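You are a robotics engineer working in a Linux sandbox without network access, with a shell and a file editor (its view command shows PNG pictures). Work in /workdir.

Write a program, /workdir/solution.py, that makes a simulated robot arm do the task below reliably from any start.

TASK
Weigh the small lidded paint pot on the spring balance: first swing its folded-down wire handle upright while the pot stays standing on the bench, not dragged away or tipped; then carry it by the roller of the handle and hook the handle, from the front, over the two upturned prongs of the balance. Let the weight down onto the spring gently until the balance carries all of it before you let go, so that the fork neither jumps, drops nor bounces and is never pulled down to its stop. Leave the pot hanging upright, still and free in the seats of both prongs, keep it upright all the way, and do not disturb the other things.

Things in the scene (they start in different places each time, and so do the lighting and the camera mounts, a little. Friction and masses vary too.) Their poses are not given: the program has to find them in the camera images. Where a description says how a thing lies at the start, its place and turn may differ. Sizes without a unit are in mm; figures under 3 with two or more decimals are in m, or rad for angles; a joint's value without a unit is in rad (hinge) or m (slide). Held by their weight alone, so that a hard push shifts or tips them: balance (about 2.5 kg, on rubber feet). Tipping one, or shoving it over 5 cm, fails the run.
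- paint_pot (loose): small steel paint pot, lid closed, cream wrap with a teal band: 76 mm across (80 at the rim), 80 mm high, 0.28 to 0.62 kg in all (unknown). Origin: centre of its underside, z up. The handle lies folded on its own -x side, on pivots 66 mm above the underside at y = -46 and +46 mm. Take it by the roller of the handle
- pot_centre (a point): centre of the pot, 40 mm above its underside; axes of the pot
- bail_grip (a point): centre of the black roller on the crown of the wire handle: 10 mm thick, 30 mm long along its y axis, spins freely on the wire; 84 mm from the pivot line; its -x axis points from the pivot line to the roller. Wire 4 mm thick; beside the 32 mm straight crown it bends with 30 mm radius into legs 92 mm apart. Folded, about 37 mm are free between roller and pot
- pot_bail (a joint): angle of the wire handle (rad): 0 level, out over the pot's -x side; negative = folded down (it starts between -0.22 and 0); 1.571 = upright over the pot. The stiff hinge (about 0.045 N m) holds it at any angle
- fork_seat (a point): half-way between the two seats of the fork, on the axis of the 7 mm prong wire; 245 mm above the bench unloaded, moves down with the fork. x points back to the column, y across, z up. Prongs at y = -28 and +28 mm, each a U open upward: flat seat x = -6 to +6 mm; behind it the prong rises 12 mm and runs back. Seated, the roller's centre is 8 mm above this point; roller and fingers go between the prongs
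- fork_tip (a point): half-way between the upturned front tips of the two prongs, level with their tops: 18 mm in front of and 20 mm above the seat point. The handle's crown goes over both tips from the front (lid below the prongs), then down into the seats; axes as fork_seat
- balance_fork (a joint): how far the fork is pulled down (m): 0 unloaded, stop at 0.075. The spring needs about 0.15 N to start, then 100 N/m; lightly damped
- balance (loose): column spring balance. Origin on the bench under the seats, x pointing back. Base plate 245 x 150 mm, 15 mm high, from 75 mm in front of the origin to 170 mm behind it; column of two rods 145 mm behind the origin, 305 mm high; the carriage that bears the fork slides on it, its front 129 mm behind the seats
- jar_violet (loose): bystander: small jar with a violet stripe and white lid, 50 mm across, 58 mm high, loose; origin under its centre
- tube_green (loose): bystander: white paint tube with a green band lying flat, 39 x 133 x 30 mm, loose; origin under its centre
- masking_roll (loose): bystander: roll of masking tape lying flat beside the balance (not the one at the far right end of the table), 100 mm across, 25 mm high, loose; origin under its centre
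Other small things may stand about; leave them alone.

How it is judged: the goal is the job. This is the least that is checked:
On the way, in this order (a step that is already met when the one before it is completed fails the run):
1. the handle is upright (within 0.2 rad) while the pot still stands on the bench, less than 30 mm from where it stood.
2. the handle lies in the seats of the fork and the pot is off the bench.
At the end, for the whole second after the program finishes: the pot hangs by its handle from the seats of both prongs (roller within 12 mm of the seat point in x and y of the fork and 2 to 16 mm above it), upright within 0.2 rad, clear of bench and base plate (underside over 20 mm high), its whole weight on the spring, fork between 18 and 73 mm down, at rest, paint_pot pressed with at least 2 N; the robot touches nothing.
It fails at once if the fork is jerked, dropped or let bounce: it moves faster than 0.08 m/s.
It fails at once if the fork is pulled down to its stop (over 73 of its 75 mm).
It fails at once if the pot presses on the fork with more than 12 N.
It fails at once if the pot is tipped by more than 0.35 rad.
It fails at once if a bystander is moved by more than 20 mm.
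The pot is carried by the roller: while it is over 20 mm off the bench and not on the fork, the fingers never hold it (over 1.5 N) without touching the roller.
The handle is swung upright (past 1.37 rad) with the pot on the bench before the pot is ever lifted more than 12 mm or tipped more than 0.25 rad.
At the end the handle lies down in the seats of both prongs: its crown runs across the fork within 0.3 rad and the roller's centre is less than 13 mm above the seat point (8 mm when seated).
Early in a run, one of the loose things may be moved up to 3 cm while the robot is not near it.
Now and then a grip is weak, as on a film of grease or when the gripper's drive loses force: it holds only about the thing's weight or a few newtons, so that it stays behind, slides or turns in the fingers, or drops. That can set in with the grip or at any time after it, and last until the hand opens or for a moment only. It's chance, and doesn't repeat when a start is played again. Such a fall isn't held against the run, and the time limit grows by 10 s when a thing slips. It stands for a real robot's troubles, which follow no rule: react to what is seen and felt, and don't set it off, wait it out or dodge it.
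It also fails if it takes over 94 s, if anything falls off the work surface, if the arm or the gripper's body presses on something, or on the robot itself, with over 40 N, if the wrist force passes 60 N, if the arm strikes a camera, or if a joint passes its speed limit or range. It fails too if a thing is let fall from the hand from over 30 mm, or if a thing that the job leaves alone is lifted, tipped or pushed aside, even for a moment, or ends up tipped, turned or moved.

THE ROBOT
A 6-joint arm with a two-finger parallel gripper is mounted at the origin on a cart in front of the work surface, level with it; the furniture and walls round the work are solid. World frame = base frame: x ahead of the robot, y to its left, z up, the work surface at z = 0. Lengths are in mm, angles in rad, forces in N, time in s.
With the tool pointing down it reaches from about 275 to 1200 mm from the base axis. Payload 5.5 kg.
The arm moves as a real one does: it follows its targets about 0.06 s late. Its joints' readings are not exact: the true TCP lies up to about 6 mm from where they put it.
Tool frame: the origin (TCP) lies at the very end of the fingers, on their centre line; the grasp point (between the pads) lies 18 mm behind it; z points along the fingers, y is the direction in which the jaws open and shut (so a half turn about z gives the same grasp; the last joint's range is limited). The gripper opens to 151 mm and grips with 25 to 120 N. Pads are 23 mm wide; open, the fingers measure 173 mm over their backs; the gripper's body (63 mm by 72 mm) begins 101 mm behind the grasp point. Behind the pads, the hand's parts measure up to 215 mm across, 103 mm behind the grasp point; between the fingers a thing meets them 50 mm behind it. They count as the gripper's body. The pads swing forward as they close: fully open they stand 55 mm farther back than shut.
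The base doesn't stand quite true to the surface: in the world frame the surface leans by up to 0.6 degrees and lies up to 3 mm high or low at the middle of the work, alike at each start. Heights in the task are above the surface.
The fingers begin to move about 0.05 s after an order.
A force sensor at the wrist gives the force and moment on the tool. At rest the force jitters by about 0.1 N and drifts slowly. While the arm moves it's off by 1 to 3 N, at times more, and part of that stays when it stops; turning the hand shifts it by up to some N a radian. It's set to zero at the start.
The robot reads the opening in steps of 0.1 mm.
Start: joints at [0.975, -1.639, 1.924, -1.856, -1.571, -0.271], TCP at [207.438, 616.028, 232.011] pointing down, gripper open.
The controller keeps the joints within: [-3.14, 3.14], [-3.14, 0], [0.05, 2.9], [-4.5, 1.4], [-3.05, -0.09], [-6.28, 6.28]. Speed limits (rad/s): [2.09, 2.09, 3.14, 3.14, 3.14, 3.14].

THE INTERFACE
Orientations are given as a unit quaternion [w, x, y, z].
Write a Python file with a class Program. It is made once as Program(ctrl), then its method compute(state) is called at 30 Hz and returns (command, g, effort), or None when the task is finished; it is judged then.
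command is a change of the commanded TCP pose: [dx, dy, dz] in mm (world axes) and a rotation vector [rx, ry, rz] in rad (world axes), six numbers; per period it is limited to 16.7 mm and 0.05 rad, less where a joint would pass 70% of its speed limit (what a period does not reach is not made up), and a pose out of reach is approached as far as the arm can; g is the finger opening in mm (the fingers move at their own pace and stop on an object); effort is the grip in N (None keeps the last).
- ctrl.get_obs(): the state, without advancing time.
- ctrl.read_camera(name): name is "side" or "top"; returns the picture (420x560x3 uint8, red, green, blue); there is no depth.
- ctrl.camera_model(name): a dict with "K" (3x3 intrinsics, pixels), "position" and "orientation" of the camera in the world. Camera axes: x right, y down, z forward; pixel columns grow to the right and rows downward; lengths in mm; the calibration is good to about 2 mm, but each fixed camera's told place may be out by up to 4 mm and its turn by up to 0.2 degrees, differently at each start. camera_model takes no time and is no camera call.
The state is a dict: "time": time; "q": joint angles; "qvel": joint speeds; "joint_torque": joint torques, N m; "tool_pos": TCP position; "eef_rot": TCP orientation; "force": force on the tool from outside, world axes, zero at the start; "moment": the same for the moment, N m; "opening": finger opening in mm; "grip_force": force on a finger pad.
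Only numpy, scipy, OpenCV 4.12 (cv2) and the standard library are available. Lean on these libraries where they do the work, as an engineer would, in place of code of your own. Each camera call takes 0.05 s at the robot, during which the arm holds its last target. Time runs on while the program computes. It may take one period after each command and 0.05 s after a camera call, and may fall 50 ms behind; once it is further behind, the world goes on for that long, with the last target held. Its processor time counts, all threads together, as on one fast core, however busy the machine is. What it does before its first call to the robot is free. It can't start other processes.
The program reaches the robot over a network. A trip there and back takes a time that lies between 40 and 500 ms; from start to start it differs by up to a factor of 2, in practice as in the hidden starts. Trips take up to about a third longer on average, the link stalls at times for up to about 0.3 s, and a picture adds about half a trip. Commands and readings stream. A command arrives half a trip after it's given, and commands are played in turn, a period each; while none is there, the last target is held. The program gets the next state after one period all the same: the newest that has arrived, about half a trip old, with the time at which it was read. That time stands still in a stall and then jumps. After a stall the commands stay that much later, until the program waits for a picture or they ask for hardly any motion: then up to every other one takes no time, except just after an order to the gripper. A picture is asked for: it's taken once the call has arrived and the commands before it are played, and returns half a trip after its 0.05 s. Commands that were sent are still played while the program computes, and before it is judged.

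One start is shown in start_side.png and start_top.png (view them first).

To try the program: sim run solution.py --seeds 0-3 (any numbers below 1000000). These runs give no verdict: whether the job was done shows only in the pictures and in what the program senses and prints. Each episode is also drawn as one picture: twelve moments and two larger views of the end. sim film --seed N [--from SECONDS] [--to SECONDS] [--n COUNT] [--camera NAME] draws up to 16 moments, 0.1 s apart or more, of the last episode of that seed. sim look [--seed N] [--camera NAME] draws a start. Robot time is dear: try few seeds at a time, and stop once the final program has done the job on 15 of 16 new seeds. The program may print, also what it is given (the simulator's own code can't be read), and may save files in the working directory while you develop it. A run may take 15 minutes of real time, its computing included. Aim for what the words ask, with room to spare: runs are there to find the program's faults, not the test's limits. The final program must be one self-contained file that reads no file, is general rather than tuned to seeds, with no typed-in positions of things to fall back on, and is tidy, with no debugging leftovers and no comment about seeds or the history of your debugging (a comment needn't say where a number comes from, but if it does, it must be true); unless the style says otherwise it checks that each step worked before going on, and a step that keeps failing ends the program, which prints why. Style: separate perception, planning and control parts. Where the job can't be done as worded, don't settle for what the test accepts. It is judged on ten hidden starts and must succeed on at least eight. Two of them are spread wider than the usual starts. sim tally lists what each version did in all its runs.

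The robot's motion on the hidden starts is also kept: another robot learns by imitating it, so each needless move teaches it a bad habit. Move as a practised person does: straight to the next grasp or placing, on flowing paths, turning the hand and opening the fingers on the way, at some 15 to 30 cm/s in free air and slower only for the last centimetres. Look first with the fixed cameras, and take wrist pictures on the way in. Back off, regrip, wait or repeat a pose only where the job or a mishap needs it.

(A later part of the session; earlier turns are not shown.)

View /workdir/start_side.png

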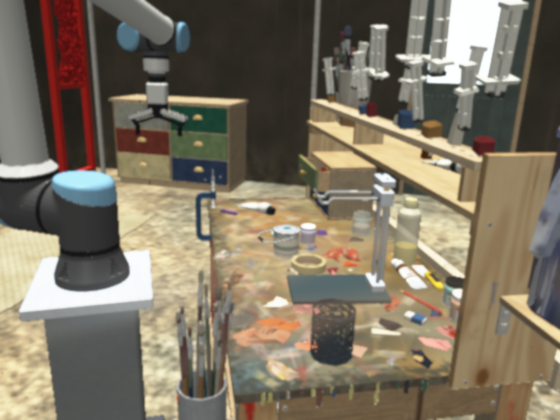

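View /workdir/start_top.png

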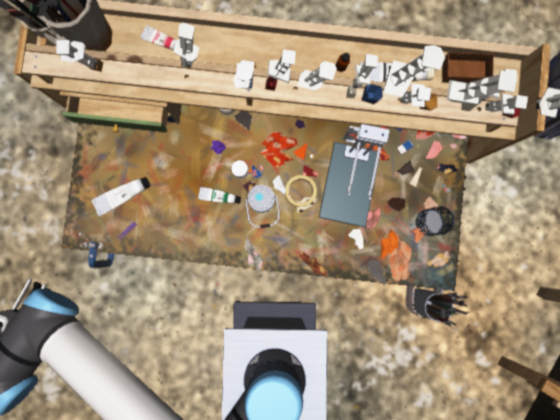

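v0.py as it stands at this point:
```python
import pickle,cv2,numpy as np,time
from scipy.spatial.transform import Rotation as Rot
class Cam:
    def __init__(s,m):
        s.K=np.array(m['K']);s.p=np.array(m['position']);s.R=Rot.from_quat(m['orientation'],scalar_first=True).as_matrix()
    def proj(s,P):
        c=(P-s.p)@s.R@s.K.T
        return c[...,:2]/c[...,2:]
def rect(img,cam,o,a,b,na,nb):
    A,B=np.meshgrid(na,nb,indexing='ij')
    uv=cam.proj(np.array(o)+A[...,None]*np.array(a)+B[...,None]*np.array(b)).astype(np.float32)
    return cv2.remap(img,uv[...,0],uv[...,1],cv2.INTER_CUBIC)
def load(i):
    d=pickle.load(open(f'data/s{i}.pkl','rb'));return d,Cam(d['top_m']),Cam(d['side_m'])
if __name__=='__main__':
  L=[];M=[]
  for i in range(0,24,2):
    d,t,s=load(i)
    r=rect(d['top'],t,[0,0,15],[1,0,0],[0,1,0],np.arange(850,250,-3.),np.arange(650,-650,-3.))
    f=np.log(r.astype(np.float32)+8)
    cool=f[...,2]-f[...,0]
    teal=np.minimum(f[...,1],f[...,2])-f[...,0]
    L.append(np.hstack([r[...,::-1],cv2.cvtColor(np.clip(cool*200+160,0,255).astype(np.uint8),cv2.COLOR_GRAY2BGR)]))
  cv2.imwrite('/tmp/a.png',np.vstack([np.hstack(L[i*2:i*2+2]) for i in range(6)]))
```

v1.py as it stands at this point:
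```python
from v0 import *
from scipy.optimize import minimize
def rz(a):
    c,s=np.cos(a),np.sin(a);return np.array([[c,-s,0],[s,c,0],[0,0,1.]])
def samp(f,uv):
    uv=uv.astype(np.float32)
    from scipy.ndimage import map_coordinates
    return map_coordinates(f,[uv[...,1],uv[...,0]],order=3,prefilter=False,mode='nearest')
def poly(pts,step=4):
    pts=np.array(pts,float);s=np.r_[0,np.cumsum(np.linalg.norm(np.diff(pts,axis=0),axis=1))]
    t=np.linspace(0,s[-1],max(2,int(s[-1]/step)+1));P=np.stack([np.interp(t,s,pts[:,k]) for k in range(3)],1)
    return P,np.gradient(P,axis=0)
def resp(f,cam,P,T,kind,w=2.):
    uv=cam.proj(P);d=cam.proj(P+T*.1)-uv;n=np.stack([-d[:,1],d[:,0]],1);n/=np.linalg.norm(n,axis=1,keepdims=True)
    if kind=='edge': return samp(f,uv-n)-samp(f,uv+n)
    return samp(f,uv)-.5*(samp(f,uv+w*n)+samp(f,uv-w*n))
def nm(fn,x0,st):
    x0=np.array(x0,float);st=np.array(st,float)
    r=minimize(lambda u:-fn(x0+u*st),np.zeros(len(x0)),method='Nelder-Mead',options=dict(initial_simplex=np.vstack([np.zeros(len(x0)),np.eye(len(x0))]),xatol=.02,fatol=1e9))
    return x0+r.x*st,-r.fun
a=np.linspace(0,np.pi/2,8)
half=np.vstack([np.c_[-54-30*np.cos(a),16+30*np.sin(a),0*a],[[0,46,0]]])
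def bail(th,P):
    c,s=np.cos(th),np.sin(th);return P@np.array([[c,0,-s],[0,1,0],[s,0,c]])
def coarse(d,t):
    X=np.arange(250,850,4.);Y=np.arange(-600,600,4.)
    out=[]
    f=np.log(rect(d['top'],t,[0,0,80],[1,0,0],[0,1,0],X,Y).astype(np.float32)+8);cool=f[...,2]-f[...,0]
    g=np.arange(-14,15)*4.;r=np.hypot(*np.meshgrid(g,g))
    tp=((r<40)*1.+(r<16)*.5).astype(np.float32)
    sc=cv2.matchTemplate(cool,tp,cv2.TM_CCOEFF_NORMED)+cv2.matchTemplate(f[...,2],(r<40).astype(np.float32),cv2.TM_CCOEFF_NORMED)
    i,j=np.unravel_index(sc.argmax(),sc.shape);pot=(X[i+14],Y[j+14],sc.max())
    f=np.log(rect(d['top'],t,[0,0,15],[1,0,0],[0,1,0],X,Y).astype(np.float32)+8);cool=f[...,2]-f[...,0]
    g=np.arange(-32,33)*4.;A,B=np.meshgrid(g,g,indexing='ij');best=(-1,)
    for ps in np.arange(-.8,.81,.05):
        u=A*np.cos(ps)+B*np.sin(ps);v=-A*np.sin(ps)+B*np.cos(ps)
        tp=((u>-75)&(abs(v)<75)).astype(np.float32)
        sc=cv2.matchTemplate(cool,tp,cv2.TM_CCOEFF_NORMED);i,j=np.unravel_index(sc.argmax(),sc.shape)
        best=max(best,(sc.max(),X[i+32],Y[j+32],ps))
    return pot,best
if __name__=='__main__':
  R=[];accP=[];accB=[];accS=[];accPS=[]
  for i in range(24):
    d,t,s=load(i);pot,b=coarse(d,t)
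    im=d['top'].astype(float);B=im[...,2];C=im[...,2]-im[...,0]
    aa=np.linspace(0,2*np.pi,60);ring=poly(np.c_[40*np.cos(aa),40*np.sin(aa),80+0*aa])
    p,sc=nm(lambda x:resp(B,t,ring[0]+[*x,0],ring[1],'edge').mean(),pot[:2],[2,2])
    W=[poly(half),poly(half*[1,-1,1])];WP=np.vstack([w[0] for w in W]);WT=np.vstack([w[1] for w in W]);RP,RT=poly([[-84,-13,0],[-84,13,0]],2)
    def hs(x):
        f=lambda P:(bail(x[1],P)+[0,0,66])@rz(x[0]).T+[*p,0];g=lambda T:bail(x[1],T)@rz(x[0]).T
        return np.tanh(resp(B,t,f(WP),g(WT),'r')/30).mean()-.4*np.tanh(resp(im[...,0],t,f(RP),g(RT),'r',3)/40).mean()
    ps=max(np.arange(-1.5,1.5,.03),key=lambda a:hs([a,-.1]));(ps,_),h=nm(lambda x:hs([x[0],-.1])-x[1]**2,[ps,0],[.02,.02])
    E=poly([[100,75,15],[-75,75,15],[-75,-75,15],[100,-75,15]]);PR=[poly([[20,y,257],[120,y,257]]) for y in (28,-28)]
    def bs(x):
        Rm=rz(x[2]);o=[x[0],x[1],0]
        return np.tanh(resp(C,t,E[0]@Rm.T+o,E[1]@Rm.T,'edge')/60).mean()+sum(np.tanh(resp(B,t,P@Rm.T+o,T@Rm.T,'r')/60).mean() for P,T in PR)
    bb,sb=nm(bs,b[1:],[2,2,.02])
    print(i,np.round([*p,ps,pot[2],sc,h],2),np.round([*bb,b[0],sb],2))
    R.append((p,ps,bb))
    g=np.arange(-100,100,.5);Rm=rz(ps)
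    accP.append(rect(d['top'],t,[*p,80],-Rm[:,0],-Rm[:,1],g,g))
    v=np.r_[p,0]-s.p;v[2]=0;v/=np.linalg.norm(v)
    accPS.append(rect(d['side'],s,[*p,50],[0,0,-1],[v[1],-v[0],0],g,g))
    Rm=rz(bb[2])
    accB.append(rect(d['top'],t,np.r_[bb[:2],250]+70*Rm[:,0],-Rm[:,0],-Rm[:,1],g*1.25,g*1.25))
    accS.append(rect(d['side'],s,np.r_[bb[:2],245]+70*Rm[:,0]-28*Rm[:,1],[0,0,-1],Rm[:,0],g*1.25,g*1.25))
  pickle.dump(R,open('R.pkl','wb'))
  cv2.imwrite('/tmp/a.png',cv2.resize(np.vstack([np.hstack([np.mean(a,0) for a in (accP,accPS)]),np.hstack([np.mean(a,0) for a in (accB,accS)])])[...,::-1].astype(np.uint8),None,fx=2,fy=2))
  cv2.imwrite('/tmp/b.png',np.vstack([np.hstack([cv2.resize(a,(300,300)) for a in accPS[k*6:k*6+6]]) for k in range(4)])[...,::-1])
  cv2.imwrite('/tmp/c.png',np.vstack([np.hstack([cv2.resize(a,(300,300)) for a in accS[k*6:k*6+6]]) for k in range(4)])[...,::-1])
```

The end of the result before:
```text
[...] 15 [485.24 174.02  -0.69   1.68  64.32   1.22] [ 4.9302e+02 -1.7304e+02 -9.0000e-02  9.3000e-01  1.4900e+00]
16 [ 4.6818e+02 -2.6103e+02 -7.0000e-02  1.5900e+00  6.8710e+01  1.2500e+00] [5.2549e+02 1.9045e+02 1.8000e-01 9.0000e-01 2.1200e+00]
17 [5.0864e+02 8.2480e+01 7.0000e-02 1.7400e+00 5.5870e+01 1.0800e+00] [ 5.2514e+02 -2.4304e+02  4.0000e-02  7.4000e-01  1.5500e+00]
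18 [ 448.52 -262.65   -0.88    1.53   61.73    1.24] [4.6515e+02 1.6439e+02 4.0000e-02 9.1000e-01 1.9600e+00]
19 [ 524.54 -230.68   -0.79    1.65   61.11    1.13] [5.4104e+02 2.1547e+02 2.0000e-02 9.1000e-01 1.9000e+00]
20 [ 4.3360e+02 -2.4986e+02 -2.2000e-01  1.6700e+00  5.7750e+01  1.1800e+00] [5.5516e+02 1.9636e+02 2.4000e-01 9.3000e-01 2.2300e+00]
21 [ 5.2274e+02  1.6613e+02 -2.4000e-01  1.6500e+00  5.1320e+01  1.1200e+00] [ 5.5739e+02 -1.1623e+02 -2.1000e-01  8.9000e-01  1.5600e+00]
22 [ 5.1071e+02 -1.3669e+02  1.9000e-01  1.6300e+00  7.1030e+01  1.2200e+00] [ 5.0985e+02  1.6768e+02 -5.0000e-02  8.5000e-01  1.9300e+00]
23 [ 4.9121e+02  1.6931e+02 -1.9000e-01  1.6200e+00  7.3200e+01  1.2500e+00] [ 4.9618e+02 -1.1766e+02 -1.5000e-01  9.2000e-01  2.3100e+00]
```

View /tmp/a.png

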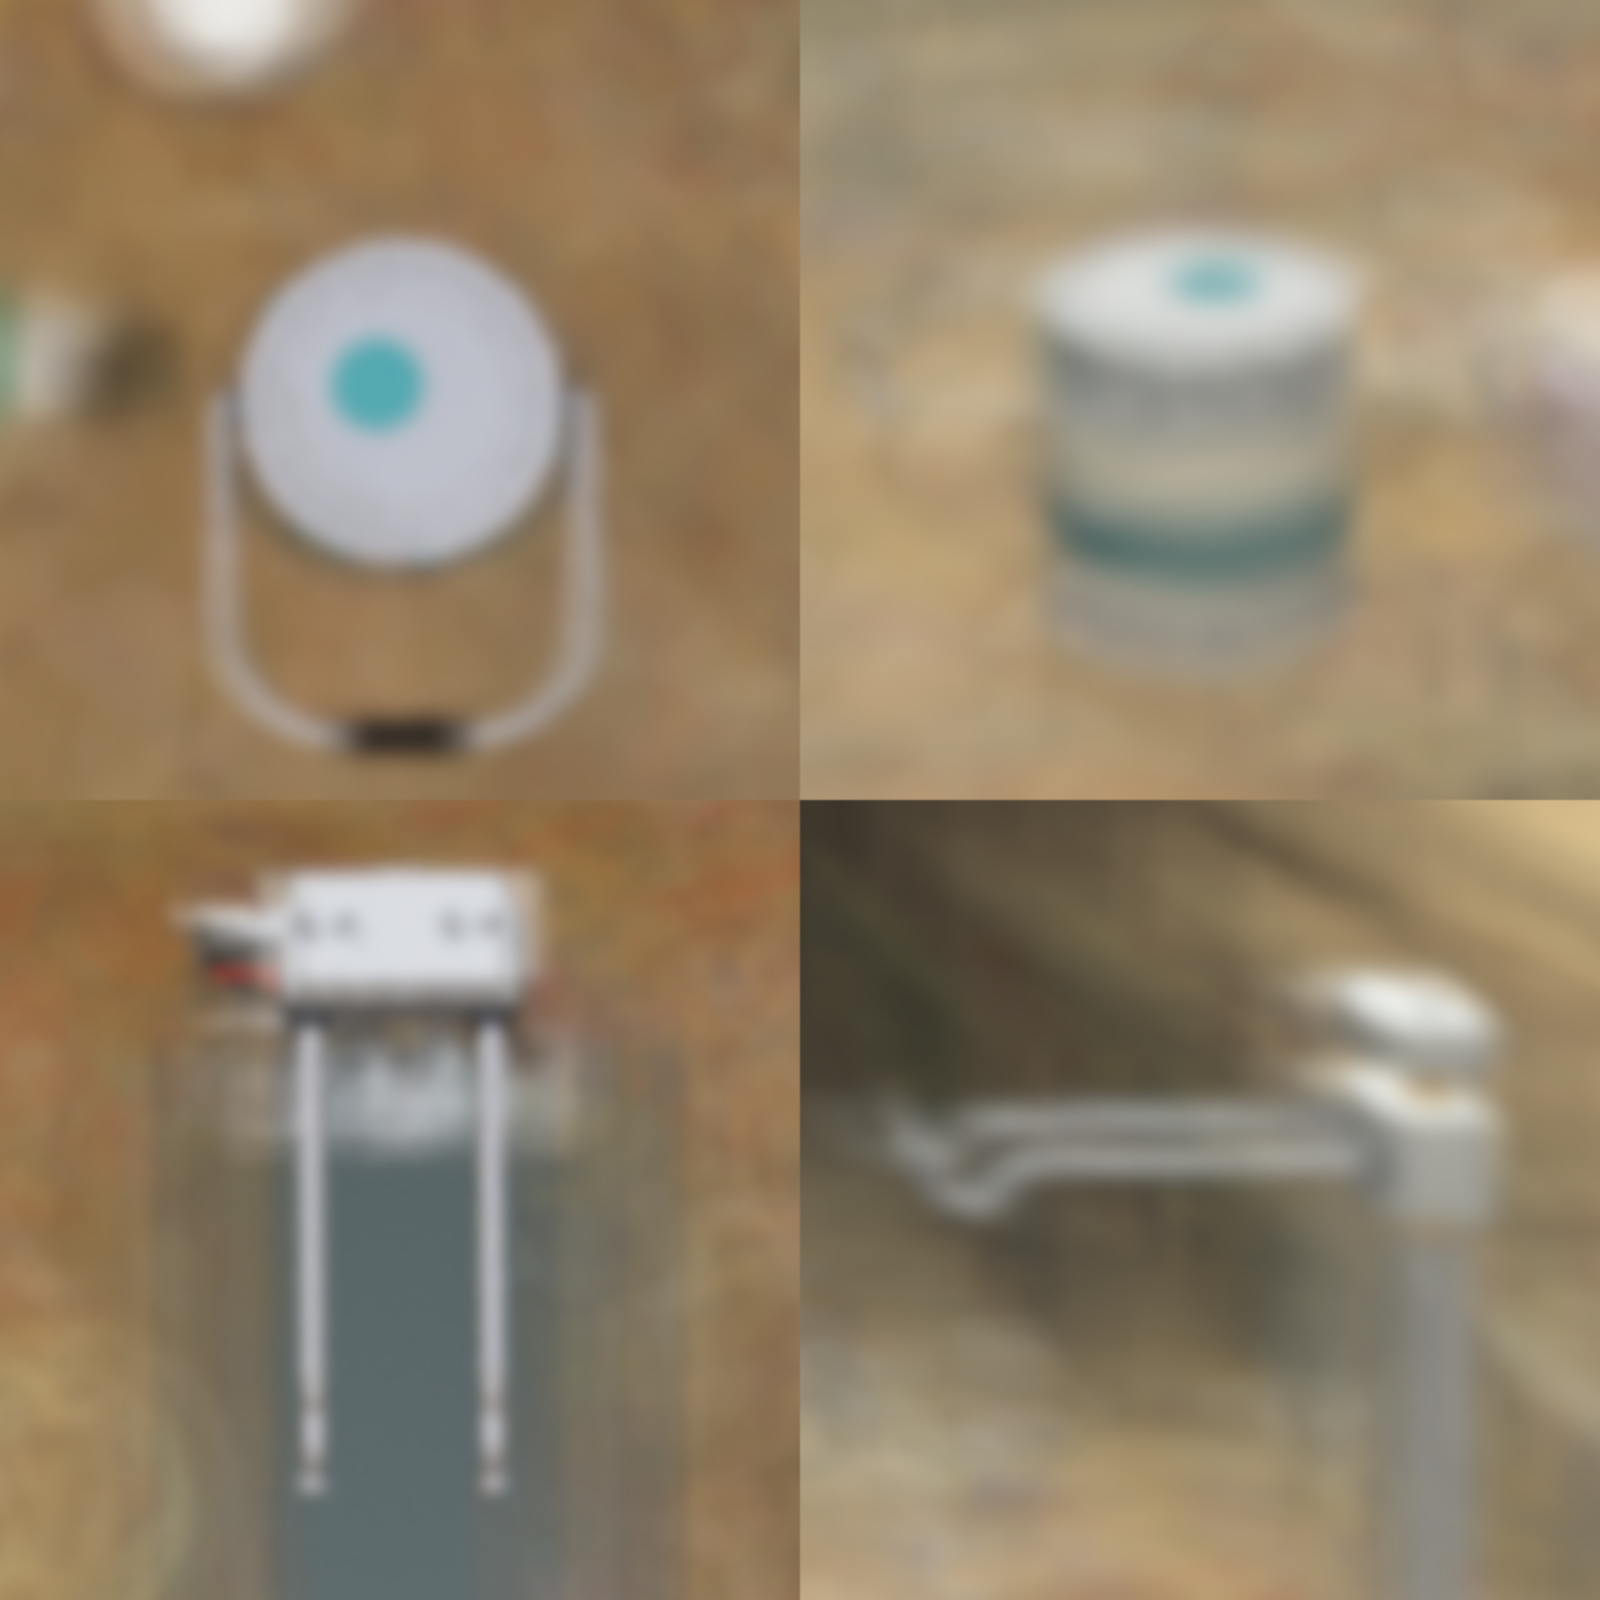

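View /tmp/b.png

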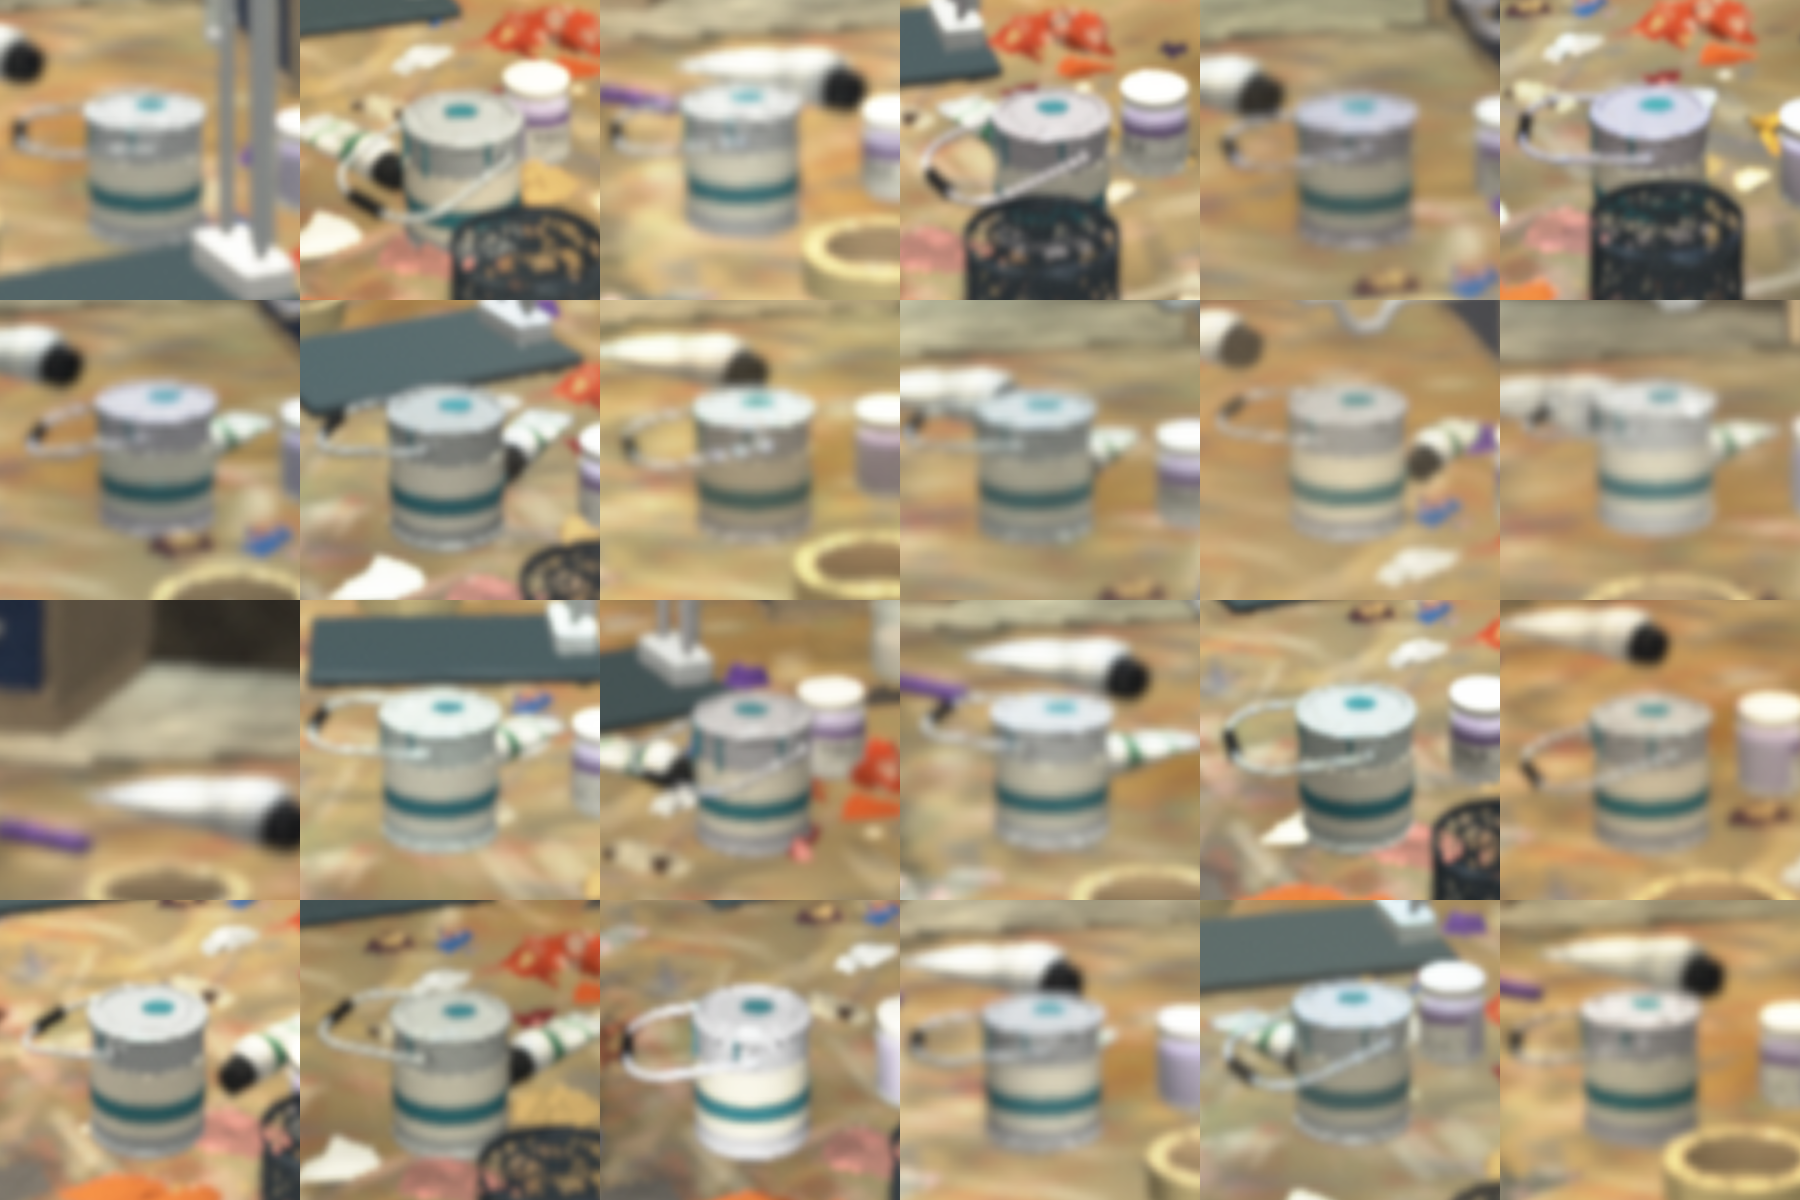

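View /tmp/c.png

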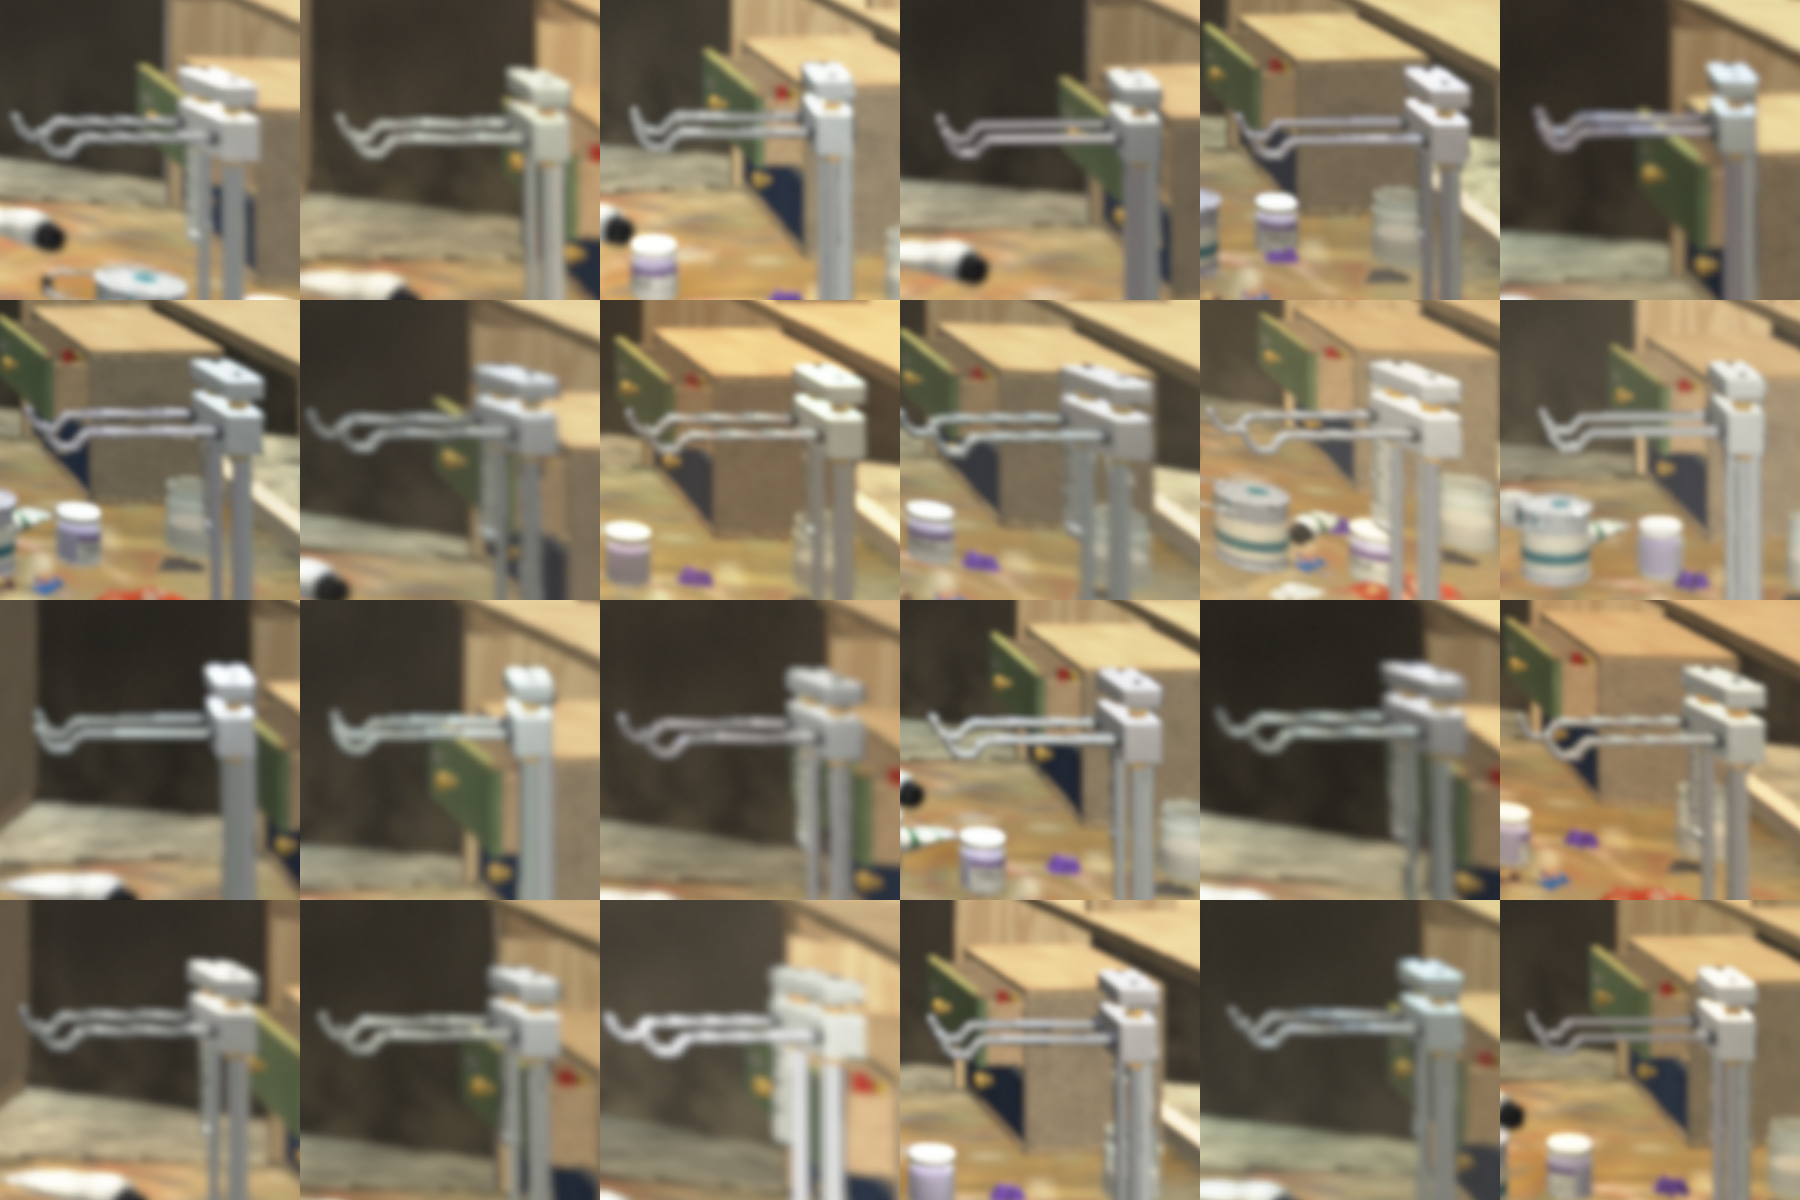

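```bash
cd /workdir; cat > probe2.py <<'E'
import numpy as np, pickle
from scipy.spatial.transform import Rotation as Rot
B=Rot.from_matrix([[0,1,0],[1,0,0],[0,0,-1]])
def rot(p): return Rot.from_euler('ZY',[p[3],-p[4]])*B
class Program:
    def __init__(s,c):
        s.c=c;s.st=c.get_obs();s.p=np.r_[s.st['tool_pos'],0,0];s.R=Rot.from_quat(s.st['eef_rot'],scalar_first=True)
        y=s.R.as_matrix()[:,1];s.p[3]=np.arctan2(y[1],y[0]);s.g=151;s.log=[];s.pics=[];s.gen=s.run()
    def mv(s,t,T):
        t=np.array(t,float);a=s.p.copy();n=int(T*30)
        for k in range(1,n+1):
            u=k/n;p=a+(t-a)*(10*u**3-15*u**4+6*u**5);R=rot(p)
            c=np.r_[p[:3]-s.p[:3],(R*s.R.inv()).as_rotvec()];s.p=p;s.R=R;yield c
    def w(s,T):
        for _ in range(int(T*30)): yield np.zeros(6)
    def pic(s):
        s.pics.append((s.st,s.p.copy(),s.g,s.c.read_camera('side'),s.c.read_camera('top')))
    def run(s):
        s.pic();s.g=36
        yield from s.mv([350,300,380,0,0],2);yield from s.w(1.5);s.pic()
        yield from s.mv([400,-200,380,0,0],2.5);yield from s.w(1.5);s.pic()
        for dz,T in ((15,1),(-15,1),(15,.5),(-15,.5),(15,2),(-15,2),(60,3),(-60,3),(60,1),(-60,1)):
            yield from s.mv(s.p+[0,0,dz,0,0],T);yield from s.w(1.2)
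        yield from s.mv([400,-200,380,0,.35],1.5);yield from s.w(1.2);s.pic()
        yield from s.mv([400,-200,380,.6,0],1.5);yield from s.w(1.2);s.pic()
        yield from s.mv([250,-780,380,.24,0],3);yield from s.w(.8);s.pic()
        for g in (10,70,36):
            s.g=g;yield from s.w(1.5);s.pic()
        yield from s.mv([250,-780,380,.24-1.571,0],1.8);yield from s.w(.8);s.pic()
        pickle.dump(dict(log=s.log,pics=s.pics,side=s.c.camera_model('side'),top=s.c.camera_model('top')),open('/workdir/data/h.pkl','wb'))
    def compute(s,st):
        s.st=st;s.log.append((st,s.p.copy(),s.g))
        c=next(s.gen,None)
        return None if c is None else (c,s.g,40)
E
sim run probe2.py --seeds 0; cat > plot.py <<'E'
import numpy as np,cv2
def plot(t,rows,fn,W=1800,H=260,marks=()):
    out=[];t=np.array(t)
    for name,Y in rows:
        Y=np.array(Y,float).reshape(len(t),-1);im=np.full((H,W,3),255,np.uint8);lo,hi=Y.min(),Y.max()+1e-6
        X=lambda x:(60+(x-t[0])/(t[-1]-t[0])*(W-70))
        f=lambda y:H-15-(y-lo)/(hi-lo)*(H-30)
        st=10**np.floor(np.log10((hi-lo)/2.5));st*=2 if (hi-lo)/st>12 else 1
        for y in np.arange(np.ceil(lo/st)*st,hi,st):
            cv2.line(im,(60,int(f(y))),(W,int(f(y))),(225,)*3);cv2.putText(im,'%.3g'%y,(2,int(f(y))+4),0,.4,(0,0,0))
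        for x in np.arange(np.ceil(t[0]),t[-1],1):
            cv2.line(im,(int(X(x)),0),(int(X(x)),H),(235,)*3);cv2.putText(im,'%d'%x,(int(X(x)),H-2),0,.35,(0,0,0))
        for k in range(Y.shape[1]):
            cv2.polylines(im,[np.c_[X(t),f(Y[:,k])].astype(np.int32)],False,[(0,0,220),(0,160,0),(220,0,0),(0,0,0)][k%4],1,cv2.LINE_AA)
        cv2.putText(im,name,(70,14),0,.5,(0,0,0));out.append(im)
    cv2.imwrite(fn,np.vstack(out))
E
cat > a2.py <<'E'
from v0 import *;from plot import plot
d=pickle.load(open('data/h.pkl','rb'));L=[l[0] for l in d['log']];t=[l['time'] for l in L]
plot(t,[(k,[l[k] for l in L]) for k in ('tool_pos','force','moment','opening')],'/tmp/a.png',H=330)
s=Cam(d['side']);tp=Cam(d['top']);o=[];o2=[]
for st,p,g,si,to in d['pics']:
    print(st['time'],st['tool_pos']-p[:3],st['opening'])
    v=p[:3]-s.p;v[2]=0;v/=np.linalg.norm(v)
    im=rect(si,s,p[:3],[0,0,1],[v[1],-v[0],0],np.arange(260,-20,-1/3),np.arange(-75,75,1/3)).copy()
    for z in range(0,260,20): cv2.line(im,(0,780-z*3),(12,780-z*3),(255,255,0));cv2.putText(im,str(z),(14,784-z*3),0,.4,(255,255,0))
    for x in range(-60,61,20): cv2.line(im,(225+3*x,825),(225+3*x,840),(255,255,0))
    o.append(im);to=to.copy();cv2.circle(to,tuple(tp.proj(p[:3]).astype(int)),2,(255,0,0));o2.append(to)
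cv2.imwrite('/tmp/b.png',np.vstack([np.hstack(o[1:5]),np.hstack([o[5],o[6],o[7],o[9]])])[...,::-1])
cv2.imwrite('/tmp/c.png',cv2.resize(np.vstack([np.hstack(o2[1:3]),np.hstack(o2[3:5])])[...,::-1],None,fx=1.5,fy=1.5))
E
python3 a2.py
```

View /tmp/a.png

View /tmp/b.png

View /tmp/c.png

```text
seed 0: ran (56.85 s, 0.05 s of it while the program computed)
  peaks (forces smoothed over 0.04 s; joint_speed as a share of its limit): {'wrist_N': 7.83, 'joint_speed': 0.49}
seed 0 drawn, picture: /workdir/pics/film_27_0.png
1 run
0.0 [0. 0. 0.] 150.75
3.9083 [-0.00213068  0.00646261  0.00528525] 36.0
8.325 [-0.00088562  0.00159809  0.00750558] 36.0
38.5083 [-0.00504627  0.01793625  0.00190832] 36.0
41.7 [-0.00642023  0.00792859  0.00962071] 36.0
45.975 [-0.01331685  0.00726535  0.00230484] 36.0
47.9417 [ 0.0044747  0.0094371 -0.0029106] 10.05
49.9083 [-0.00972307  0.01316112  0.00589463] 70.04999999999998
51.8917 [-0.01193573  0.0121631   0.01590779] 36.0
54.9917 [0.00755886 0.0085383  0.00316615] 36.0
```

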